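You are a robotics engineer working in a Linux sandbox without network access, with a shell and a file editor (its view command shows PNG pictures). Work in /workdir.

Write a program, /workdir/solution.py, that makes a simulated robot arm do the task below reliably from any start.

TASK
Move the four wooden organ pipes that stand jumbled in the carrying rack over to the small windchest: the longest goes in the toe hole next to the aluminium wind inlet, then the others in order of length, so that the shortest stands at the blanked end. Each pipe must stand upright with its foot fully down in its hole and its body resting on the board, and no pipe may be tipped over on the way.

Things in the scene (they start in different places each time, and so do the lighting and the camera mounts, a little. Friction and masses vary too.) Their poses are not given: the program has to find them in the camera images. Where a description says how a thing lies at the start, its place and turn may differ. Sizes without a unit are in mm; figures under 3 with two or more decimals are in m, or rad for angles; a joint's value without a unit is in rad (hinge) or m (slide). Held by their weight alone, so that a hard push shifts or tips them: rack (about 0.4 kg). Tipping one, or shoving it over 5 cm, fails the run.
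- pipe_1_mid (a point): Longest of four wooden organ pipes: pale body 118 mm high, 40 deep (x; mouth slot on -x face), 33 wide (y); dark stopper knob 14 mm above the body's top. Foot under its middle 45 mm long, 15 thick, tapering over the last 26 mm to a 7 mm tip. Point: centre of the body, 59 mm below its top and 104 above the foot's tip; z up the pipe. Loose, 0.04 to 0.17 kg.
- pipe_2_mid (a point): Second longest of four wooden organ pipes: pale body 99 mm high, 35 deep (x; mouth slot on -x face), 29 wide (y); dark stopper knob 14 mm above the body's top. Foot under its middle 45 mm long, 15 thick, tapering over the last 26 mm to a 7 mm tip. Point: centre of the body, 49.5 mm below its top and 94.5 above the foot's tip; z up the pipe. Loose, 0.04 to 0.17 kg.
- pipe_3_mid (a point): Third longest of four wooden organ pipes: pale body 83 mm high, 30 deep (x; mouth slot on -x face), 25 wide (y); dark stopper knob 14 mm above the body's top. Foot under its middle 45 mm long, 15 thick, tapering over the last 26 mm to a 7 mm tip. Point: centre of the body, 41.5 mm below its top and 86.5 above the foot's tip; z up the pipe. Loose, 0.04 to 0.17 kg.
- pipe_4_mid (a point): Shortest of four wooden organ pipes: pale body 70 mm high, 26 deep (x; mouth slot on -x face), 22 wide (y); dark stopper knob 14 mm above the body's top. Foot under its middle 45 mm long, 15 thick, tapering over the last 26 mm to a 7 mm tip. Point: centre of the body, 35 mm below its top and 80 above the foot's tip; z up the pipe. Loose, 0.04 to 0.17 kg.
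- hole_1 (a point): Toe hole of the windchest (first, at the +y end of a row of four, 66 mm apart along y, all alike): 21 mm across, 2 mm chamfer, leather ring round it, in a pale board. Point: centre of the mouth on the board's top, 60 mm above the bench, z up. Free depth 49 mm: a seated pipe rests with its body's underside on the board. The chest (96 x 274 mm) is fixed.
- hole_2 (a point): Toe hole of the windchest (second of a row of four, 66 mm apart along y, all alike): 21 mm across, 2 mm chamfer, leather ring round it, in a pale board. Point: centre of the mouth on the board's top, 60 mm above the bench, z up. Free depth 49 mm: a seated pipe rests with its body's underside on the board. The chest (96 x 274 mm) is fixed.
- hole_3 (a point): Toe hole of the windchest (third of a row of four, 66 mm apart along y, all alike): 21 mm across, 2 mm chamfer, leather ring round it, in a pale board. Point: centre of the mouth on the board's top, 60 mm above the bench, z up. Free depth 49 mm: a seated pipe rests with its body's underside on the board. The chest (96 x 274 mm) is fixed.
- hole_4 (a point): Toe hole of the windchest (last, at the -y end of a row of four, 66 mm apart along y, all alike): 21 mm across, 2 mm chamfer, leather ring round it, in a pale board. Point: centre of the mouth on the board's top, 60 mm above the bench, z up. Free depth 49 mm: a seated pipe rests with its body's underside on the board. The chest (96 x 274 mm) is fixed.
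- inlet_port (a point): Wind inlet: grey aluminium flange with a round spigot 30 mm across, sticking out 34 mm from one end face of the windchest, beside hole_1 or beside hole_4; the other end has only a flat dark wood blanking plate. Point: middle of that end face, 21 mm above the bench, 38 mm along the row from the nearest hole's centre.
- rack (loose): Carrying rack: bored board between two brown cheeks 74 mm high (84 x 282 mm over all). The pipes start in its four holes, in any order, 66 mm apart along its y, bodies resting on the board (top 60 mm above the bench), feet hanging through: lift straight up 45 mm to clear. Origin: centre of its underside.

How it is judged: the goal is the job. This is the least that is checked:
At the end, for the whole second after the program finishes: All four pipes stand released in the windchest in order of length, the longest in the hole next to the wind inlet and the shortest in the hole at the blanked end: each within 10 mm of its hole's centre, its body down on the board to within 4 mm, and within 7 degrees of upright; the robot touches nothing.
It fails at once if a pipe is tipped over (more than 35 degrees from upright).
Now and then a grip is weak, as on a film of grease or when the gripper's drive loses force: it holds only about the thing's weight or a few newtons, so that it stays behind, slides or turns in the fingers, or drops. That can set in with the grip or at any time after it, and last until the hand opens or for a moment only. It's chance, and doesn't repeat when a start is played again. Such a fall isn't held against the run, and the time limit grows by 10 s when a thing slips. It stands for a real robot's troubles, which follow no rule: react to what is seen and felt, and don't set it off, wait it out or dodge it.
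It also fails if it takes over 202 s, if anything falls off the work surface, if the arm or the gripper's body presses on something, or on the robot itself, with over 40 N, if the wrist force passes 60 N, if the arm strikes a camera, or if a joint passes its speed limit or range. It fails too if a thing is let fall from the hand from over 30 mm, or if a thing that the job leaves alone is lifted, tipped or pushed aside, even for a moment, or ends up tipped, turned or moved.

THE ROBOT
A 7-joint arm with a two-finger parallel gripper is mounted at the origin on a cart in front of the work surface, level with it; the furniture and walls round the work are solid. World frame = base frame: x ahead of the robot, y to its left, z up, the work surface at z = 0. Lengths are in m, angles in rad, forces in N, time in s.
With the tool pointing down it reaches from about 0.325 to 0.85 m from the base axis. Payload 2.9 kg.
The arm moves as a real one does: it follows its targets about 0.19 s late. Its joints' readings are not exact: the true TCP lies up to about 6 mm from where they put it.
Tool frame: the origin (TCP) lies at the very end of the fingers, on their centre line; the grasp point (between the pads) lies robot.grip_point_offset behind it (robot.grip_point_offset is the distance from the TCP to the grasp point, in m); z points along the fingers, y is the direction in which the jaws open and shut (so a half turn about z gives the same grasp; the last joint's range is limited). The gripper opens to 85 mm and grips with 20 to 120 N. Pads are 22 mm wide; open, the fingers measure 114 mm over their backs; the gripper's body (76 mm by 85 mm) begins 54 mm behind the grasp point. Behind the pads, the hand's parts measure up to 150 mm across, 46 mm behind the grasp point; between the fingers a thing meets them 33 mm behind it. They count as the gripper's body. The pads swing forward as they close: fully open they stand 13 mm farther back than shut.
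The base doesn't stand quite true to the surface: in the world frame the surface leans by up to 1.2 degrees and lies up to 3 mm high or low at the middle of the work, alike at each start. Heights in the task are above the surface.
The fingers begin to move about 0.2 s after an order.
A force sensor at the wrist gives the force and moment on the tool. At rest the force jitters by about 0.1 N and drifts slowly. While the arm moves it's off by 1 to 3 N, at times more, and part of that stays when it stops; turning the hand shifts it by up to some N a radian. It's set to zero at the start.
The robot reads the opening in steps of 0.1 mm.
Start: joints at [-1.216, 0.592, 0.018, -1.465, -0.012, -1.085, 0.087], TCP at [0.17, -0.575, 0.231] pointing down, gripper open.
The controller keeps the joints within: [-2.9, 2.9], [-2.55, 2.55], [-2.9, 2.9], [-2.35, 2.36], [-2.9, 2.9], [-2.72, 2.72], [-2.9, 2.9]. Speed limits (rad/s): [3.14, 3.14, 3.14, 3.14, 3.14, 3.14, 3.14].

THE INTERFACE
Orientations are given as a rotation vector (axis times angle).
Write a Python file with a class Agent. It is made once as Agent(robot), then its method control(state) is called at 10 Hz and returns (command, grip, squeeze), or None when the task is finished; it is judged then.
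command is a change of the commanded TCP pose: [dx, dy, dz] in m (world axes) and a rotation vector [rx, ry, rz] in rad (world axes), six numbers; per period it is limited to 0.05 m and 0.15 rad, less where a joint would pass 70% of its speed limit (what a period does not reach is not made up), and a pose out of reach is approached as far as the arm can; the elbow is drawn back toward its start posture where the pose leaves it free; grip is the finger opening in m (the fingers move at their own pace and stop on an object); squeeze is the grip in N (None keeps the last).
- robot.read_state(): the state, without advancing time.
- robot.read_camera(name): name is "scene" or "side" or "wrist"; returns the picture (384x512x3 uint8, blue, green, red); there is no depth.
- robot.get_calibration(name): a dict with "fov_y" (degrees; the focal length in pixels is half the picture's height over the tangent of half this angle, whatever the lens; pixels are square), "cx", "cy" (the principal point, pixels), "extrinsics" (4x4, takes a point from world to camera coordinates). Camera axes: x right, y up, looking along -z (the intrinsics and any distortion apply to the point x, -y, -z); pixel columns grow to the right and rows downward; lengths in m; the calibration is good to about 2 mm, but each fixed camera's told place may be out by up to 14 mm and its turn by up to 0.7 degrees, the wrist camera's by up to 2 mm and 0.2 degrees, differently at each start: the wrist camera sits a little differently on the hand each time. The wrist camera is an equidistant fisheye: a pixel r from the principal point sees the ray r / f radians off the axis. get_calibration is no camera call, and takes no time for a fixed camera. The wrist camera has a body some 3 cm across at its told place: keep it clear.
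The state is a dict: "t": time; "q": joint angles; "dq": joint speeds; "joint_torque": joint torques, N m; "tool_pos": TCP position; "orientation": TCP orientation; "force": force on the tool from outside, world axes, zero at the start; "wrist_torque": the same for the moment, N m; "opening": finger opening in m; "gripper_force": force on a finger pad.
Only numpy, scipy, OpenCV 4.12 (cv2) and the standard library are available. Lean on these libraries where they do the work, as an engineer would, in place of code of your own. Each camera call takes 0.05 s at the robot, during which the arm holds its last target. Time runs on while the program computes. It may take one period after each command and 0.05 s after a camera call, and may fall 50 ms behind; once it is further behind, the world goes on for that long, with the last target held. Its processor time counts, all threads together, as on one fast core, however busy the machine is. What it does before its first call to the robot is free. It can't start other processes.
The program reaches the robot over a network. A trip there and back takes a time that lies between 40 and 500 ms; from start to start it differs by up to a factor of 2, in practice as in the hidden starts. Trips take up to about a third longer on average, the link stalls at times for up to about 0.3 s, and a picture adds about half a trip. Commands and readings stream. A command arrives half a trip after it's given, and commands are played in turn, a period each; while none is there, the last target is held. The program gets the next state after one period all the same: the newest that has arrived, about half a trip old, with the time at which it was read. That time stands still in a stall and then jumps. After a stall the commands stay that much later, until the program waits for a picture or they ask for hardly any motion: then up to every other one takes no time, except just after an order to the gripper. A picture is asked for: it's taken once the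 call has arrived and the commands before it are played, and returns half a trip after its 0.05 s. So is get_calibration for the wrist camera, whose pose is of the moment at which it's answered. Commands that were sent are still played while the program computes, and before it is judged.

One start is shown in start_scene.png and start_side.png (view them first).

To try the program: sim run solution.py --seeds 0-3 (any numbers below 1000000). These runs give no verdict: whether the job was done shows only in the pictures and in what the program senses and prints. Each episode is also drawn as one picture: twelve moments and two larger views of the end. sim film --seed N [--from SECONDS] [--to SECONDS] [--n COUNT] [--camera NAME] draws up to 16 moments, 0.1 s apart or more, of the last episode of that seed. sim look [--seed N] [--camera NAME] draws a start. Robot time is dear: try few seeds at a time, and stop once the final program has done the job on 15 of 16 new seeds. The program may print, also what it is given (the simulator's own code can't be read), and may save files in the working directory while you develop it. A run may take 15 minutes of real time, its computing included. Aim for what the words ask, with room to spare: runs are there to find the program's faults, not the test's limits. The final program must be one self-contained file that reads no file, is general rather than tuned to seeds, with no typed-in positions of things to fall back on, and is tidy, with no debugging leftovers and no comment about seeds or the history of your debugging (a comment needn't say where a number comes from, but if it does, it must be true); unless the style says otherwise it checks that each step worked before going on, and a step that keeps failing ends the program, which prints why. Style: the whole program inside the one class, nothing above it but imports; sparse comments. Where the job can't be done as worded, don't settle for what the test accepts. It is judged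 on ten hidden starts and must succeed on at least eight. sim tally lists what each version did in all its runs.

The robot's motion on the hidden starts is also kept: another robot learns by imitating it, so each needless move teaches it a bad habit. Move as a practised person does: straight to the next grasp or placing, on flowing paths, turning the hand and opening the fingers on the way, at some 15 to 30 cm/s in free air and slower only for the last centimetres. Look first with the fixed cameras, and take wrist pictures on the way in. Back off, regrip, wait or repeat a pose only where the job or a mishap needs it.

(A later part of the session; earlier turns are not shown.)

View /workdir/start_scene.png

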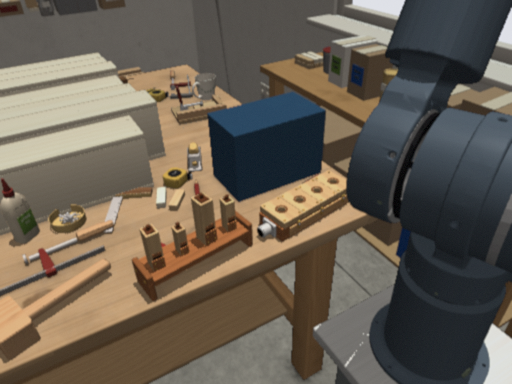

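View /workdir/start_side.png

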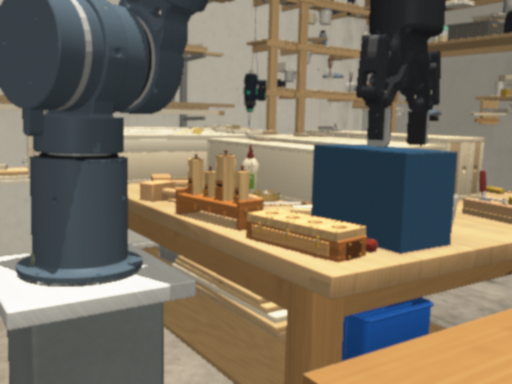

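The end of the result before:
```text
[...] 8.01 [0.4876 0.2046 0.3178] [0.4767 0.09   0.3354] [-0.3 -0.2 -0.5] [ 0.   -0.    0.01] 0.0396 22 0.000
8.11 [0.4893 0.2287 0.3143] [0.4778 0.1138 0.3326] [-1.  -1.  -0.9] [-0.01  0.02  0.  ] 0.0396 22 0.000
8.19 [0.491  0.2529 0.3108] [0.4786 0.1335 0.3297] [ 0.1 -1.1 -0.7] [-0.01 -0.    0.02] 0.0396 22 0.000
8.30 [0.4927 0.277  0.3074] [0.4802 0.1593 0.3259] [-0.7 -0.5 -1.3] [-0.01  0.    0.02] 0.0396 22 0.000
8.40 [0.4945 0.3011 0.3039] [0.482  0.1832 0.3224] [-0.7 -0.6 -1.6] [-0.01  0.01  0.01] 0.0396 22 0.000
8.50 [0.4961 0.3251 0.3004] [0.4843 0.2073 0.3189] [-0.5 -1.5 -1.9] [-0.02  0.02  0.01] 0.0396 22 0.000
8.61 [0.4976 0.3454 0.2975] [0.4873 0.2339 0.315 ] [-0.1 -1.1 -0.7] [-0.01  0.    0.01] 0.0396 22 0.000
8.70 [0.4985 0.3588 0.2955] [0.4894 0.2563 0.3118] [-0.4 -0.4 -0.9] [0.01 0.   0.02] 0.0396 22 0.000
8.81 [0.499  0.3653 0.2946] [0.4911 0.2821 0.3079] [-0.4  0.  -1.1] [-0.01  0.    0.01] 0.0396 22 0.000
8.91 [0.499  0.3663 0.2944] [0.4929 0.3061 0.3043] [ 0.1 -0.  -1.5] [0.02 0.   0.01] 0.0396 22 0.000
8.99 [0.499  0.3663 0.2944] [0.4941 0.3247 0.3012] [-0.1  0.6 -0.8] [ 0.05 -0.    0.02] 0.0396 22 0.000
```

```bash
cd /workdir && cat dev/wrap.py; cat > dev/t8.py <<'E'
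import sys,pickle,numpy as np
np.set_printoptions(precision=1,suppress=True,linewidth=220)
for n in sys.argv[1:]:
  P,L=pickle.load(open(f'data/run_{int(n):03d}.pkl','rb'))
  T=np.array([s['t'] for s,_,_ in L]);X=np.array([s['tool_pos'] for s,_,_ in L]);C=np.array([p for _,p,_ in L]);F=np.array([s['force'] for s,_,_ in L]);G=np.array([g for _,_,g in L]);q=np.array([s['q'] for s,_,_ in L]);tq=np.array([s['joint_torque'] for s,_,_ in L])
  for i in np.where((G[1:]==0)&(G[:-1]>0))[0]:
    print('--',n,C[i].round(3)*1e3)
    for j in range(i+5,i+20):
      print('%.2f'%T[j],(C[j]-C[i+1])*1e3,(X[j]-C[i+1])*1e3,F[j],(q[j]-q[i+6])*1e3,tq[j]-tq[i+6],'%.1f'%(L[j][0]['opening']*1e3))
E
python3 dev/t8.py 18 17
```

```text

import pickle, os, time
np.set_printoptions(precision=4, suppress=True, linewidth=170)
Base = Agent
class Agent(Base):
    def __init__(s, robot):
        s.pics = []; s.log = []
        super().__init__(robot)
    def make_view(s, image, cal, ex, fish):
        s.pics.append(dict(im=image, cal=cal, ex=ex, fish=fish, st=s.state, pos=s.pos, tops={k: v.copy() for k, v in s.tops.items()}, held=s.held, chest=getattr(s, 'chest', None)))
        return Base.make_view(image, cal, ex, fish)
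    def save(s):
        if not hasattr(s, 'name'):
            s.name = 'data/run_%03d.pkl' % len([f for f in os.listdir('data') if f.startswith('run_')]); print(s.name)
        pickle.dump((s.pics, s.log), open(s.name, 'wb'))
    def control(s, st):
        r = super().control(st)
        s.log.append((st, s.pos, s.grip))
        if r is None or len(s.log) % 40 == 1: s.save()
        return r
-- 18 [470. -46. 149.]
5.69 [0. 0. 1.] [-0.6 -0.4  1.5] [-0.3 -0.6  0.2] [-1.7 -0.6  2.3 -0.  -2.  -1.   1.8] [ 0.  -0.7  0.  -1.2 -0.   0.  -0. ] 69.9
5.80 [0. 0. 1.] [-0.7 -0.4  1.3] [-0.2 -0.3  0. ] [0. 0. 0. 0. 0. 0. 0.] [0. 0. 0. 0. 0. 0. 0.] 55.7
5.90 [0. 0. 1.] [-1.1 -0.4  1.1] [ 0.3 -0.5  0.6] [ 1.5  0.8 -2.1  0.1  1.6  0.2 -1.5] [ 0.  -1.7 -0.1  3.   0.  -0.6 -0. ] 40.7
6.01 [ 0.  -0.   1.2] [-1.2 -0.5  1.2] [ 1.  -0.8  2.6] [ 3.1  1.1 -4.4  0.4  3.1  0.4 -2.9] [-0.1  1.  -0.   7.1  0.2 -2.1 -0. ] 39.6
6.10 [ 0.  -0.   2.8] [-1.4 -0.5  1.2] [ 1.5 -0.4  4. ] [ 4.4  1.4 -6.1  0.5  4.5  0.5 -4.2] [-0.1  1.9  0.  11.1  0.2 -3.4 -0. ] 39.6
6.21 [ 0.  -0.   7.8] [-1.4 -0.5  1.2] [ 2.2 -0.2  6.7] [ 5.9  1.9 -8.2  0.9  6.   0.8 -5.6] [-0.2  2.5  0.1 15.5  0.3 -4.7  0. ] 39.7
6.30 [ 0.  -0.  19.2] [-1.5 -0.6  1.2] [ 3.1 -0.2  8.9] [ 7.1  2.4 -9.9  1.2  7.1  1.  -6.7] [-0.3  3.1  0.1 17.6  0.4 -5.  -0. ] 39.7
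6.40 [ 0. -0. 37.] [-1.6 -0.6  1.2] [ 4.1 -0.4  7.2] [  8.4   2.6 -11.6   1.4   8.3   1.3  -7.9] [-0.2  0.7 -0.1 20.9  0.4 -6.1 -0. ] 39.7
6.51 [ 0.   0.2 59.8] [-2.3 -0.7  1.2] [ 2.3 -0.1  8.3] [  9.8   2.7 -13.6   0.9   9.6   0.9  -8.9] [  0.2 -26.4  -0.2  28.4   0.2 -10.8  -0. ] 39.7
6.60 [ 0.1  1.1 84.1] [-3.3 -0.7  1.2] [-0.2 -0.8 -0.8] [ 11.3   3.2 -15.5   1.5  10.4  -1.9  -9.2] [  0.4 -95.4  -0.7  34.4  -0.2 -17.7   0. ] 39.6
6.70 [  0.2   3.  108.5] [-6.3 -0.3  5.6] [-0.3 -0.1 -3.3] [ 13.1  -1.  -17.6  10.1  10.5 -27.6  -9.2] [   2.4 -147.7   -2.6   36.9   -2.1  -15.9    0.4] 39.6
6.80 [  0.4   6.  132.7] [-5.4  0.2 20.3] [ 0.  -0.8 -1.9] [ 16.  -23.5 -21.4  25.8  10.5 -64.8  -9.2] [   1.2 -117.2   -0.6   36.1   -5.8  -15.9    1.3] 39.6
6.89 [  0.7  10.4 155.7] [-4.4  1.2 38.3] [-0.2 -0.9 -1.9] [  18.9  -51.2  -24.8   43.8   10.5 -107.2   -6.8] [   1.2 -100.7    0.4   38.   -10.5  -16.2    1.6] 39.6
6.99 [  1.4  19.7 173.1] [-3.9  2.6 60.8] [-0.5 -0.8 -1.8] [  22.8  -84.1  -27.7   68.5    8.6 -163.1   -1.5] [  1.2 -89.8   1.3  39.  -12.4 -15.7   1.6] 39.6
7.10 [  2.5  35.2 183.5] [-3.2  3.9 86.8] [-0.7 -1.4 -0.9] [  27.6 -119.2  -29.6  100.     2.4 -227.9    6.5] [  1.6 -81.5   2.5  39.7 -12.  -15.6   1.7] 39.6
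-- 18 [ 463. -113.  128.]
18.99 [0. 0. 1.] [-0.5 -0.5  1.2] [-0.1 -0.4 -0.3] [-0.  -0.2  0.   0.1 -0.8 -0.4  0.6] [-4.   0.1  3.6 -0.1  0.   0.  -0. ] 61.6
19.08 [0. 0. 1.] [-0.4 -0.3  1. ] [-0.4 -0.2 -0.3] [0. 0. 0. 0. 0. 0. 0.] [0. 0. 0. 0. 0. 0. 0.] 48.4
19.18 [ 0.  -0.   1.2] [-0.4 -0.2  1. ] [-0.6 -0.7  3.7] [ 0.   0.2 -0.1  0.2  0.4 -0.2 -0.6] [ 5.5 -1.2 -5.1  1.2  0.1 -0.8  0. ] 34.7
19.28 [ 0.  -0.   2.8] [-0.4 -0.2  1. ] [ 0.1 -0.7  2.9] [-0.   0.1 -0.1  0.2  1.   0.1 -1. ] [ 11.8  -0.4 -11.1   2.6   0.2  -2.1   0. ] 34.7
19.38 [ 0.  -0.   7.8] [-0.4  0.   1. ] [ 0.1 -0.6  1.6] [-0.   0.1 -0.1  0.2  1.6  0.1 -1.4] [ 18.9   2.  -17.8   4.2   0.2  -3.3  -0. ] 34.7
19.49 [ 0.  -0.  19.4] [-0.4  0.1  0.9] [ 0.5 -0.4 -0. ] [ 0.1  0.2 -0.3  0.2  2.5  0.2 -1.9] [ 27.5   3.9 -21.4   6.4   0.   -4.7  -0. ] 34.8
19.59 [ 0.  -0.  37.3] [-1.2 -1.1  1.1] [-0.2 -0.5 -1.1] [-0.1  0.3 -2.9 -0.1  3.  -0.  -2.3] [ 37.   -3.2 -19.4  10.2  -0.1  -7.1   0. ] 34.8
19.69 [ 0.1  0.8 59.8] [-1.6 -1.8  1.3] [-0.3 -0.7 -1.1] [ 0.7  0.3 -5.  -0.1  3.  -0.  -2.4] [ 36.4 -38.1 -19.3  18.8  -0.2 -13.7   0. ] 34.8
19.78 [ 0.4  5.5 82.4] [-3.6 -0.9  1.6] [ 2.7 -0.8 -0.1] [ 3.2  0.2 -6.4  0.4  3.  -6.7 -2.4] [  34.9 -114.2  -21.    35.2   -1.6  -16.4    0.3] 34.9
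19.89 [  1.2  15.2 103. ] [-7.6  0.8  7.9] [-0.9 -0.7 -2.3] [  6.3  -9.4  -9.1   6.5   3.1 -35.3  -2.4] [  36.5 -144.9  -22.2   39.1   -6.3  -15.5    1.5] 34.9
19.98 [  2.4  29.7 121.6] [-5.7  1.5 22.8] [-0.1 -0.8 -1.8] [  9.8 -33.4 -13.1  19.9   3.1 -68.4   0.6] [  36.1 -112.7  -19.8   36.3  -11.6  -15.9    1.7] 34.7
20.08 [  3.2  40.5 135.6] [-4.4  2.4 43. ] [-0.5 -0.7 -0.5] [  14.7  -65.6  -17.4   37.6   -0.9 -114.6    7.2] [ 40.1 -96.7 -18.7  37.3 -11.8 -15.7   1.7] 20.5
20.19 [  3.7  47.1 144. ] [-3.5  5.5 66.8] [ 0.6 -1.6 -0. ] [  25.2 -102.4  -21.6   59.6   -8.  -171.1   21.2] [ 44.4 -84.6 -16.7  36.9 -11.8 -15.2   1.7] 3.1
20.28 [  4.   49.7 147.3] [-2.6 12.  86.5] [-0.6 -0.4  0.2] [  41.1 -132.1  -23.5   78.5  -13.8 -218.    40.9] [ 46.4 -77.9 -15.7  36.9 -11.8 -14.9   1.7] 0.0
20.38 [  3.9  49.1 146.6] [ -1.6  22.2 104.7] [ 0.2  0.4 -0.3] [  63.5 -159.3  -23.7   96.3  -19.4 -261.9   67.1] [ 38.5 -68.2 -14.2  37.1 -11.8 -14.3   1.7] 0.0
-- 18 [ 455. -113.  130.]
23.29 [0. 0. 1.] [-0.9 -0.7  1.2] [-0.3 -0.4  0. ] [-0.  -0.2 -0.   0.  -0.6 -0.5  0.6] [-3.1  0.2  2.  -0.3  0.   0.   0. ] 57.6
23.39 [0. 0. 1.] [-0.8 -0.6  1.1] [-0.2 -0.5 -0. ] [0. 0. 0. 0. 0. 0. 0.] [0. 0. 0. 0. 0. 0. 0.] 43.3
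23.49 [0.  0.  1.2] [-0.8 -0.6  1.1] [ 0.4 -0.4  2.6] [-0.   0.1 -0.1  0.1  0.3  0.1 -0.4] [ 4.1 -0.7 -3.   1.3  0.1 -0.8 -0. ] 34.6
23.58 [0.  0.  2.8] [-0.8 -0.5  1.1] [-0.4 -0.6  2.3] [-0.   0.1 -0.1  0.2  0.6  0.  -0.7] [ 8.4 -1.  -6.4  2.8  0.2 -2.   0. ] 34.6
23.70 [0.  0.  7.8] [-0.8 -0.5  1.1] [ 0.  -1.1  2.4] [-0.1  0.  -0.2  0.2  1.   0.  -1.2] [ 14.6   1.  -11.3   4.7   0.3  -3.4   0. ] 34.6
23.80 [ 0.   0.  19.4] [-0.8 -0.4  1.1] [-0.2 -1.4  2.9] [-0.1  0.  -0.2  0.2  1.4  0.  -1.5] [ 20.7   2.1 -16.2   6.7   0.4  -4.6   0. ] 34.6
23.89 [ 0.   0.  37.4] [-0.8 -0.4  1.1] [-0.2 -1.8  3.2] [-0.1  0.  -0.2  0.2  1.7  0.  -1.8] [ 27.7  -4.3 -21.6   9.9   0.5  -6.7   0. ] 34.6
24.00 [ 0.1  0.8 59.9] [-0.8 -0.4  1.1] [ 0.1 -1.3  2.3] [-0.   0.1 -0.5  0.2  1.9  0.1 -1.8] [ 39.8 -41.2 -26.5  18.4   0.2 -13.7   0.1] 34.6
24.09 [ 0.5  5.5 82.5] [-3.3 -0.7  1.3] [ 2.5 -1.2 -1.9] [ 0.6  0.2 -2.7  0.5  2.1 -6.5 -1.7] [  41.9 -116.8  -26.4   34.7   -1.5  -17.     0.5] 34.6
24.20 [  1.5  15.2 103.1] [-8.   0.8  7.8] [-0.4 -0.7 -2.9] [  4.1 -10.   -6.6   6.2   2.2 -36.2  -1.7] [  41.9 -144.8  -27.2   40.1   -7.2  -15.2    1.9] 34.6
24.29 [  2.9  29.7 121.7] [-5.4  1.7 22.8] [ 0.  -0.9 -1.4] [  8.3 -34.5 -11.   20.1   2.2 -68.8   2.8] [  40.3 -112.1  -25.6   36.   -13.2  -16.2    1.6] 34.6
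24.39 [  4.6  46.6 139.3] [-4.3  2.4 43. ] [-0.2 -0.3 -1.5] [  13.8  -67.   -15.7   37.9   -3.7 -115.9   10.1] [ 44.7 -97.1 -24.3  37.6 -11.7 -15.7   1.7] 34.6
24.49 [  6.4  64.5 154.6] [-3.5  5.2 65. ] [-0.2 -0.7 -1.1] [  23.9 -101.2  -19.9   58.5  -10.8 -168.6   23.6] [ 48.8 -85.2 -22.3  37.2 -11.8 -15.2   1.7] 34.6
24.60 [  8.3  84.6 164.9] [-2.3 12.8 88.2] [-0.3 -1.5 -1. ] [  43.2 -136.6  -22.5   81.4  -18.6 -224.8   48. ] [ 50.9 -77.2 -21.1  37.3 -11.8 -14.9   1.7] 34.6
24.68 [ 10.5 106.8 170.1] [ -1.4  21.3 103.1] [ 0.2 -0.6 -0.6] [  62.3 -159.   -22.7   96.5  -23.8 -261.6   71.5] [ 49.8 -74.5 -19.   38.3 -11.9 -14.9   1.7] 34.6
-- 18 [457.  20. 114.]
33.79 [0. 0. 1.] [-0.9 -0.9  1.3] [-0.1 -0.6 -0.2] [-0.  -0.3 -0.  -0.  -0.8 -0.5  0.7] [-3.7 -0.2  1.8 -0.6  0.   0.1 -0. ] 57.6
33.89 [0. 0. 1.] [-0.8 -0.7  1.1] [-0.1 -0.5  0.1] [0. 0. 0. 0. 0. 0. 0.] [0. 0. 0. 0. 0. 0. 0.] 43.3
33.99 [0.  0.  1.2] [-0.9 -0.7  1. ] [-0.2 -0.8  3.4] [-0.   0.3 -0.1  0.1  0.5 -0.1 -0.6] [ 5.  -1.2 -3.1  1.6  0.1 -0.9 -0. ] 29.6
34.09 [0.  0.  2.9] [-0.8 -0.6  1.1] [-0.1 -1.   2.9] [-0.1  0.2 -0.1  0.2  0.9 -0.  -1.1] [10.7 -0.5 -7.1  3.6  0.2 -2.2  0. ] 29.6
34.20 [0.  0.  7.9] [-0.8 -0.5  1.1] [-0.  -1.4  2.3] [-0.1  0.2 -0.2  0.2  1.5  0.  -1.7] [ 17.8   2.2 -12.2   5.9   0.4  -3.5  -0. ] 29.6
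34.28 [ 0.   0.  19.5] [-0.9 -0.5  1.1] [ 0.1 -1.6  2.6] [-0.1  0.1 -0.2  0.2  2.   0.  -2.1] [ 24.1   3.9 -16.7   8.    0.4  -4.6  -0. ] 29.6
34.39 [ 0.   0.  37.5] [-0.9 -0.4  1.1] [ 0.  -2.   3.1] [-0.1  0.1 -0.3  0.2  2.5  0.1 -2.6] [ 34.1  -1.9 -24.   12.    0.5  -7.1   0. ] 29.6
34.49 [ 0.2  1.2 59.3] [-0.9 -0.5  1.1] [ 0.3 -0.6  1.9] [ 0.1  0.2 -0.8  0.2  3.   0.1 -2.6] [ 41.8 -35.2 -27.4  19.7   0.2 -13.4   0. ] 29.6
34.59 [ 1.3  8.  77. ] [-4.1 -1.2  1.4] [ 0.7 -0.7 -1.5] [ 2.5  0.3 -3.9  0.3  3.1 -8.1 -2.6] [  40.1 -118.3  -27.2   35.6   -1.7  -16.2    0.5] 29.6
34.69 [ 3.5 21.9 87.7] [-7.8 -1.   7.2] [-0.6 -0.7 -1.6] [  6.2  -8.9  -8.1   5.9   3.2 -34.1  -2.6] [  41.8 -147.9  -28.5   38.3   -7.2  -15.5    1.8] 29.6
34.78 [ 6.9 42.7 91.6] [-5.7  0.6 21.7] [ 0.1 -0.8 -0.9] [ 11.1 -33.6 -13.4  18.5   3.1 -66.4   2.1] [  40.5 -113.4  -26.8   35.2  -13.3  -16.     1.6] 29.6
34.89 [10.8 66.8 92.3] [-4.3  1.8 43. ] [-0.6 -0.9 -0.3] [  18.5  -69.4  -20.    36.4   -4.1 -115.9   11.3] [ 45.5 -84.  -24.2  36.9 -11.6 -15.1   1.7] 29.6
35.00 [14.7 91.  92.7] [-2.7  6.6 63.9] [-0.9 -1.5  0.1] [  32.6 -102.3  -24.8   57.6  -11.8 -166.    30. ] [ 50.  -56.8 -21.2  36.1 -11.6 -14.    1.7] 29.6
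35.09 [ 18.6 115.3  93.2] [-0.6 15.9 77.3] [-0.8 -0.9  0.7] [  52.7 -120.8  -25.5   75.7  -17.3 -199.7   55.8] [ 51.8 -43.6 -16.7  35.9 -11.6 -13.4   1.7] 29.6
35.19 [ 22.5 139.5  93.6] [ 2.1 30.4 86. ] [-0.8 -1.  -0.1] [  83.4 -128.3  -25.4   94.3  -22.3 -224.6   94.9] [ 49.5 -46.4   1.6  37.1 -11.8 -13.4   1.8] 29.6
-- 18 [ 444. -176.   99.]
43.92 [0. 0. 1.] [-0.5 -0.6  1.3] [-0.2 -0.6  0.1] [ 0.1 -0.1 -0.2  0.5 -0.  -0.5  0.2] [-0.1  0.   0.1 -0.2  0.1  0.1 -0. ] 51.5
44.03 [0. 0. 1.] [-0.7 -0.6  1.2] [-0.3 -0.4 -0.2] [0. 0. 0. 0. 0. 0. 0.] [0. 0. 0. 0. 0. 0. 0.] 35.8
44.12 [ 0.  -0.   1.3] [-0.5 -0.6  1.3] [ 0.4 -0.7 -0.7] [-0.  -0.2 -0.1  0.1 -0.   0.1 -0. ] [-0.1 -2.8  0.1 -0.1 -0.2 -0.6  0. ] 25.7
44.23 [ 0.  -0.   2.9] [-0.6 -0.6  1.3] [-0.1 -0.6  1.7] [-0.  -0.2 -0.  -0.  -0.   0.1 -0. ] [-0.1 -4.9  0.1 -0.1 -0.6 -1.7  0. ] 25.7
44.33 [ 0.  -0.   8.1] [-0.6 -0.6  1.2] [-0.2 -0.5  1.4] [-0.  -0.1 -0.   0.  -0.   0.  -0. ] [-0.5 -5.8  0.4 -0.4 -0.9 -2.6  0.1] 25.7
44.43 [ 0.  -0.  20.2] [-0.6 -0.6  1.2] [-0.  -0.5  1.2] [-0.  -0.1 -0.   0.  -0.   0.  -0. ] [-0.8 -8.2  0.7 -0.5 -1.3 -3.5  0.1] 25.7
44.53 [ 0.  -0.  38.6] [-0.6 -0.6  1.2] [-0.1 -0.5  1.5] [-0.  -0.1 -0.   0.  -0.   0.  -0. ] [ -0.  -20.4   0.4   0.4  -1.9  -5.6   0.2] 25.7
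44.61 [ 0.2  1.4 60.6] [-0.6 -0.6  1.2] [-0.1 -0.6  1.5] [-0.  -0.1  0.   0.  -0.   0.  -0. ] [  2.3 -45.3  -1.1   2.8  -2.8  -9.3   0.4] 25.7
44.73 [ 1.2  8.8 78.1] [-1.8  0.   1.3] [ 1.3 -1.4 -1.4] [-0.1 -0.4  0.3  0.1 -0.  -4.1 -0. ] [  13.6 -122.8   -9.2   15.3   -6.1  -16.9    1.2] 25.7
44.83 [ 3.1 23.5 88.4] [-7.   2.8  6.8] [ 0.5 -0.8 -2.3] [ -0.2 -11.9   0.2  -0.1   0.1 -28.4   2.4] [  34.7 -140.5  -25.4   38.8  -12.4  -15.7    1.6] 25.7
44.93 [ 5.9 45.1 92. ] [-6.6  2.9 23.3] [ 0.2 -0.7 -1.5] [  0.5 -41.7  -1.7   9.6  -5.5 -66.7   7.7] [  50.9 -110.5  -31.5   36.5  -11.6  -15.7    1.7] 25.7
45.03 [ 9.1 69.6 92.6] [-5.2  2.4 43.6] [-0.1 -0.7 -0.3] [   5.8  -75.8   -8.1   23.9  -12.3 -110.3   16.4] [ 56.5 -87.6 -26.7  33.9 -11.6 -14.9   1.7] 25.7
45.12 [12.3 94.2 93.1] [-4.   5.9 61.5] [-0.5 -1.6  0.1] [  18.1 -106.2  -13.3   35.6  -18.  -149.2   30.9] [ 61.5 -69.  -25.2  32.  -11.4 -13.8   1.7] 25.7
45.23 [ 15.5 118.8  93.7] [-1.9 16.6 77.6] [-0.4 -1.5  0.6] [  45.7 -135.1  -18.    42.8  -23.5 -182.6   59.9] [ 65.4 -57.1 -24.1  31.  -11.3 -13.    1.7] 25.7
45.33 [ 18.7 143.4  94.3] [ 1.  31.9 85.6] [-1.3 -0.2  0.1] [  81.5 -151.6  -20.1   42.9  -26.5 -197.4   94.3] [ 62.2 -56.8 -23.9  23.3 -11.5 -12.9   1.8] 25.7
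-- 17 [523. 296. 145.]
6.95 [0. 0. 1.] [-1.4 -0.6  2.8] [-0.5 -1.3 -0.7] [-1.3 -2.1  2.   0.6 -1.2 -4.1  0. ] [ 0.1 -6.1 -0.1  0.7 -0.  -0.1  0.6] 69.9
7.05 [0. 0. 1.] [-1.1 -0.4  1.5] [-0.5 -1.1 -0.2] [0. 0. 0. 0. 0. 0. 0.] [0. 0. 0. 0. 0. 0. 0.] 69.9
7.15 [0. 0. 1.] [-0.9 -0.3  1.3] [-0.5 -1.2 -0.1] [ 1.2  0.5 -1.8  0.1  1.2  1.4 -1. ] [-0.1  4.8  0.1  0.6  0.   0.1 -0.3] 67.6
7.25 [0. 0. 1.] [-1.2 -0.4  1.1] [-0.4 -1.3 -0.1] [ 2.2  1.  -3.3  0.1  2.5  1.7 -2.6] [-0.1  4.7 -0.   2.5  0.  -0.  -0.4] 53.2
7.35 [0.  0.  1.2] [-1.2 -0.6  1. ] [ 1.1 -2.   1.1] [ 3.1  1.4 -4.9  0.3  3.4  1.9 -4.1] [ 0.1  3.9  0.2  5.9  0.3 -0.8 -0.4] 39.7
7.43 [0.  0.  2.8] [-1.3 -0.6  1. ] [ 0.4 -0.9  1.1] [ 3.8  1.5 -6.   0.4  4.4  2.  -5.1] [ 0.3  5.9  0.3  9.1  0.2 -1.9 -0.4] 39.7
7.54 [0.  0.  7.8] [-1.5 -0.7  1. ] [ 0.7 -1.1  2.4] [ 4.8  1.7 -7.5  0.5  5.6  2.1 -6.3] [ 0.1  6.7  0.3 13.6  0.3 -3.2 -0.4] 39.7
7.64 [ 0.   0.  19.4] [-1.5 -0.8  1. ] [ 1.1 -0.9  4.6] [ 5.6  2.  -8.9  0.7  6.6  2.2 -7.3] [ 0.2  7.4  0.5 18.2  0.4 -4.4 -0.4] 39.7
7.75 [ 0.   0.  37.3] [-1.5 -0.9  1. ] [ 1.5 -0.6  6.7] [  6.5   2.3 -10.3   1.    7.6   2.3  -8.3] [ 0.2  8.3  0.6 22.   0.6 -5.3 -0.4] 39.7
7.84 [-0.  -0.1 60.2] [-1.6 -0.9  1. ] [ 1.8 -0.4  7.6] [  7.2   2.5 -11.5   1.1   8.4   2.5  -9. ] [ 0.2  8.8  0.7 23.6  0.7 -5.5 -0.4] 39.7
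7.94 [-0.1 -0.4 84.7] [-1.6 -1.   1. ] [ 2.3 -0.3  6.9] [  8.    2.6 -12.6   1.2   9.2   2.7  -9.8] [ 0.2  5.3  0.7 26.2  0.7 -6.5 -0.4] 39.7
8.03 [ -0.3  -1.2 109.1] [-1.9 -1.1  1. ] [ 1.8 -0.3  6.1] [  8.6   2.6 -13.6   1.1  10.2   2.5 -10.4] [  0.1 -14.1   0.7  31.7   0.7  -9.8  -0.4] 39.7
8.13 [ -0.6  -2.4 133.6] [-2.1 -0.9  1. ] [ 0.5 -0.9 -1.5] [  9.1   3.2 -14.2   2.6  11.7   0.5 -11.3] [ -0.1 -75.3   0.6  34.6   0.2 -17.4  -0.4] 39.7
8.25 [ -1.3  -5.  156.7] [-5.2 -2.5  5.7] [-0.2 -1.7 -3.7] [  9.   -0.2 -13.9  11.7  13.1 -26.  -12.1] [  -1.  -140.4    0.6   38.6   -0.3  -15.6   -0.4] 39.7
8.35 [ -3.4 -13.1 173.8] [-4.2 -2.2 22.5] [-1.1 -2.  -2. ] [  9.3 -20.6 -14.1  27.   13.6 -59.9 -12.5] [  -6.2 -110.9    5.    37.9   -0.3  -15.4   -0.4] 39.7
-- 17 [495. 166. 127.]
19.22 [0. 0. 1.] [-1.  -3.   2.9] [-0.9 -1.2 -0.5] [ 0.9 -0.7 -3.7  1.6 -0.  -4.1 -0.7] [ 1.9 -5.4  1.4  0.5  1.1 -0.1 -0. ] 64.0
19.31 [0. 0. 1.] [-1.  -1.4  1.6] [-0.8 -0.7 -0. ] [0. 0. 0. 0. 0. 0. 0.] [0. 0. 0. 0. 0. 0. 0.] 64.0
19.41 [0. 0. 1.] [-1.  -0.6  1.1] [-0.8 -1.2 -0.1] [-1.  -0.1  2.3 -1.  -0.   1.9  0.9] [ 0.2 -1.9  1.1 -0.4 -1.9  0.1  0. ] 61.6
19.52 [0. 0. 1.] [-1.4 -0.2  0.6] [-0.8 -1.4 -0. ] [-2.1 -0.1  4.4 -2.  -0.   2.5  2. ] [ 0.4 -7.3  1.  -0.2 -4.7  0.1  0. ] 45.9
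19.61 [0.  0.  1.2] [-1.5  0.1  0.4] [-1.7 -1.3  3.1] [-2.9 -0.2  5.7 -2.2 -0.   2.3  3. ] [  0.6 -15.3   1.3  -0.8  -7.7  -0.3   0. ] 34.8
19.72 [0.  0.  2.8] [-1.5  0.3  0.4] [-0.7 -1.6  5.7] [-3.9 -0.4  6.9 -2.3 -0.5  2.4  4.1] [  0.8 -24.6   2.2  -1.7 -10.8  -1.    0. ] 34.8
19.82 [0.  0.  7.5] [-1.4  0.2  0.4] [-1.2 -1.   8.5] [-4.5 -0.6  8.4 -2.6 -2.9  2.2  5.2] [ -0.1 -28.6   1.7  -1.8  -9.7  -1.1   0. ] 34.8
19.90 [ 0.   0.  18.7] [-1.4  0.2  0.3] [-1.4 -1.1 11. ] [-5.1 -0.7  9.2 -2.7 -3.7  2.1  6. ] [  0.2 -31.1   2.2  -2.3  -9.8  -1.   -0. ] 34.8
20.02 [ 0.  0. 36.] [-1.2  0.1  0.2] [-0.1 -1.1 12.1] [-5.9 -0.8 10.4 -3.  -5.1  2.5  7. ] [ -0.1 -34.5   2.4  -2.7  -9.7  -0.9   0. ] 34.8
20.12 [-0.1 -0.6 58.1] [-1.2  0.1  0.2] [-1.1 -0.9 13.7] [-6.7 -1.  11.4 -3.1 -6.2  2.2  7.8] [  0.1 -38.5   2.6  -3.1  -9.6  -0.8  -0. ] 34.8
20.22 [-1.  -5.2 80.2] [-0.9 -0.1  0.1] [-0.1 -1.2 12. ] [-7.5 -0.8 12.4 -3.1 -7.5  2.6  8.6] [  0.9 -50.5   2.7  -3.1  -9.4  -1.8   0. ] 34.8
20.32 [ -2.9 -14.7 100. ] [-0.8 -0.1  0. ] [ 0.6 -1.1 11.6] [-7.9 -0.9 13.2 -3.2 -8.6  2.7  9.7] [  0.5 -85.2   2.3   0.5  -9.6  -6.1   0. ] 34.8
20.40 [ -5.8 -29.3 117.7] [-1.  -0.1  0.2] [ 0.5 -1.2 -1.5] [-8.2 -1.8 14.  -4.1 -9.6  2.7 11.2] [   1.6 -106.8    0.9   10.   -10.1  -15.4    0. ] 34.8
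20.52 [ -9.3 -46.7 134. ] [-5.3 -2.   7.5] [ 0.7 -1.  -2.2] [ -8.2 -15.4  14.3  -3.9 -14.  -20.5  14.2] [   8.1 -129.8   -3.1   39.1  -10.3  -16.4    0. ] 34.8
20.61 [-12.8 -64.3 150.2] [-7.  -2.5 21.9] [-1.  -1.1 -1.8] [ -8.2 -38.7  14.2   4.6 -18.6 -55.6  17.6] [  12.4 -106.2   -7.4   38.9  -10.6  -14.8    0. ] 34.8
-- 17 [501. 228. 112.]
29.94 [0. 0. 1.] [-1.8  1.2  1.4] [-0.8 -1.5  0.1] [ 2.9 -0.1 -2.4  1.1  0.  -0.9 -1.3] [-1.2  4.5 -0.7 -0.3  3.6  0.   0. ] 58.4
30.04 [0. 0. 1.] [-1.9  0.8  0.7] [-0.9 -1.5 -0.5] [0. 0. 0. 0. 0. 0. 0.] [0. 0. 0. 0. 0. 0. 0.] 44.5
30.14 [-0.   0.   1.2] [-2.   0.7  0.3] [-0.2 -1.2  1.5] [-2.3 -0.1  2.1 -0.6 -0.1  0.2  1.3] [ 0.3 -8.9  0.2 -0.4 -4.  -0.2  0. ] 30.1
30.24 [-0.   0.   2.8] [-1.9  0.4  0.3] [-2.4 -0.2  5.5] [-3.7 -0.3  4.2 -1.  -3.7 -0.3  2.7] [ -1.4 -18.9  -0.4  -1.   -2.7  -0.6  -0. ] 30.1
30.34 [-0.   0.   7.7] [-1.6  0.2  0.1] [-1.7 -0.   7.4] [-4.8 -0.4  5.9 -1.3 -6.1 -0.1  3.9] [ -1.7 -24.5  -0.2  -1.3  -2.7  -0.7  -0. ] 30.1
30.44 [-0.  0. 19.] [-1.5  0.1  0. ] [-1.3  0.1  7.1] [-5.9 -0.5  7.2 -1.6 -7.6  0.1  5.1] [ -0.9 -29.1   0.2  -2.   -2.8  -0.7  -0. ] 30.1
30.54 [-0.   0.  36.6] [-1.2 -0.1 -0.1] [-0.5 -0.1  7.7] [-6.9 -0.5  8.5 -1.8 -9.3  0.4  6.2] [ -0.7 -39.1   0.3  -2.3  -2.5  -1.2  -0. ] 29.9
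30.63 [-0.1 -0.9 58.7] [-1.1 -0.  -0.1] [-0.9  0.1  8.2] [ -7.6  -0.6   9.6  -1.8 -10.6   0.2   7.4] [ -1.1 -64.1   0.2  -1.1  -2.6  -3.8   0. ] 29.9
30.74 [-0.8 -6.4 79.8] [-1.1 -0.1 -0. ] [-0.2 -0.8 -0.7] [ -8.3  -1.2  10.9  -2.4 -12.4   0.3   9.1] [  -0.1 -101.7   -0.7    7.    -2.9  -13.4    0. ] 29.8
30.84 [ -2.4 -18.   97.5] [-3.1 -1.4  5.2] [ 2.   0.7 -2.4] [ -8.8 -10.7  11.7  -2.4 -15.6 -13.6  11.3] [   1.6 -127.9   -2.    30.1   -3.1  -17.1    0. ] 29.8
30.92 [ -4.6 -35.5 111.8] [-7.  -3.6 15. ] [-1.8 -2.6 -2.6] [ -8.6 -27.7  11.4  -1.2 -18.8 -40.3  13.5] [   2.3 -110.9   -2.9   41.6   -3.1  -14.9    0. ] 29.8
31.04 [ -7.3 -56.1 124.2] [-4.9 -2.4 40.4] [-0.3 -0.9 -0.2] [ -8.6 -65.6  11.2  15.6 -24.7 -87.7  16.8] [ -5.8 -85.9  -5.7  33.7  -2.8 -15.5  -0. ] 29.8
31.14 [-10.1 -76.9 136.5] [-4.9 -4.1 61.4] [-1.2 -1.1 -0.2] [ -11.8  -97.6   11.3   28.   -28.7 -129.4   16.8] [ -8.5 -80.3 -11.8  31.9  -2.9 -14.5  -1. ] 29.8
31.24 [-12.8 -97.7 148.8] [ -5.9 -10.2  80.7] [-0.6 -0.3  0.1] [ -21.1 -129.6   11.3   34.4  -31.7 -166.3    8.3] [-10.7 -75.  -24.1  30.4  -2.8 -14.1  -1.7] 29.8
31.34 [ -15.5 -118.6  161.2] [ -7.1 -20.9  97.5] [-1.1  0.2 -1. ] [ -37.4 -160.7   10.1   34.2  -32.9 -195.4  -13.1] [-12.1 -72.9 -31.4  18.   -3.1 -13.8  -1.7] 29.8
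-- 17 [523. 357.  98.]
41.31 [0. 0. 1.] [-1.6 -0.3  1.7] [-0.2 -1.4  0. ] [ 0.1 -0.1 -3.3  1.1 -0.1 -0.7 -1.1] [ 7.1  3.8  2.9 -0.2  4.   0.  -0. ] 52.7
41.41 [0. 0. 1.] [-2.8  1.3  0.9] [-0.6 -1.1 -0.5] [0. 0. 0. 0. 0. 0. 0.] [0. 0. 0. 0. 0. 0. 0.] 38.3
41.51 [-0.   0.   1.3] [-2.8  1.5  0.6] [-1.2 -1.   0.1] [-1.6 -0.1  3.4 -0.5 -3.4  0.   1.1] [ 0.1 -7.6 -1.2 -0.4  1.5 -0.2  0. ] 26.4
41.61 [-0.   0.   2.9] [-2.1  0.7  0.5] [-1.5 -0.4  3.4] [-4.3 -0.3  5.3 -0.9 -5.7 -0.1  2.1] [  2.3 -15.8  -0.2  -0.9   0.8  -0.7  -0. ] 26.4
41.70 [-0.   0.   8.1] [-1.7  0.1  0.2] [-0.5 -0.5  1. ] [-6.1 -0.2  7.  -1.5 -7.9  0.1  3. ] [  2.2 -23.   -0.4  -1.    1.2  -1.   -0. ] 26.2
41.81 [-0.   0.  20.2] [-1.6 -0.4 -0. ] [-1.5 -0.3  4.1] [-7.8 -0.4  8.7 -2.2 -9.6  0.   4.1] [  2.3 -33.8  -0.3  -1.    0.9  -1.3  -0. ] 26.1
41.90 [-0.   0.  38.7] [-1.5 -0.7 -0.3] [-0.8 -0.8  4.2] [ -8.8  -0.3  10.   -2.6 -11.4   0.1   4.9] [  2.4 -49.5  -0.   -1.    1.2  -2.2  -0. ] 25.9
42.01 [-0.1 -1.3 61.1] [-1.4 -0.6 -0.3] [-1.4 -0.7  5.4] [ -9.7  -0.4  11.5  -2.7 -12.7  -0.1   5.8] [  1.7 -90.3   0.1   0.3   1.1  -6.4  -0. ] 25.9
42.11 [-0.9 -8.4 80.9] [-1.3 -0.5  0.6] [-0.  -0.9 -2.4] [-10.8  -2.6  13.2  -3.8 -13.8  -0.3   6.7] [   3.4 -114.6   -0.7    9.3    0.9  -16.8   -0. ] 25.9
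42.21 [ -2.5 -22.4  95.7] [-3.5 -2.2  9.1] [ 0.5 -1.5 -1.4] [-11.7 -16.   14.7  -3.2 -15.4 -19.3   7.7] [   2.8 -115.7   -0.5   33.     1.2  -15.8   -0. ] 25.9
42.31 [ -4.8 -42.9 105.9] [-5.8 -3.9 24.5] [-0.8 -2.  -1.3] [-12.6 -38.5  16.3   1.3 -16.4 -51.6   8.6] [   1.6 -103.6   -0.1   39.8    0.7  -14.7   -0. ] 25.9
42.38 [ -7.4 -66.1 114. ] [-4.1 -3.2 40.9] [-0.2 -0.8 -0.4] [-13.9 -59.9  17.6  11.4 -17.8 -77.7   8.8] [ -1.  -92.8  -0.4  32.1   1.2 -14.9  -0.2] 25.9
42.51 [-10.  -89.4 122.1] [-3.7 -6.9 67. ] [-1.2 -0.  -0.7] [ -19.6  -97.4   18.6   20.2  -18.2 -120.1    6. ] [ -5.4 -85.1  -4.4  28.4   2.  -14.   -1.7] 25.9
42.61 [ -12.6 -112.8  130.3] [ -2.5 -14.2  86. ] [-1.2 -1.  -1.3] [ -29.9 -128.1   18.5   19.7  -18.1 -144.7   -8.9] [ -5.8 -82.8 -21.3  -5.7   6.  -12.7  -1.7] 25.9
42.70 [ -15.2 -136.1  138.4] [ -0.7 -24.5 101. ] [-0.2  0.1  0.4] [ -43.5 -157.7   17.3    9.1  -18.2 -154.2  -30. ] [ -7.1 -75.3 -33.8 -10.7  11.9 -13.7  -1.8] 25.9
```

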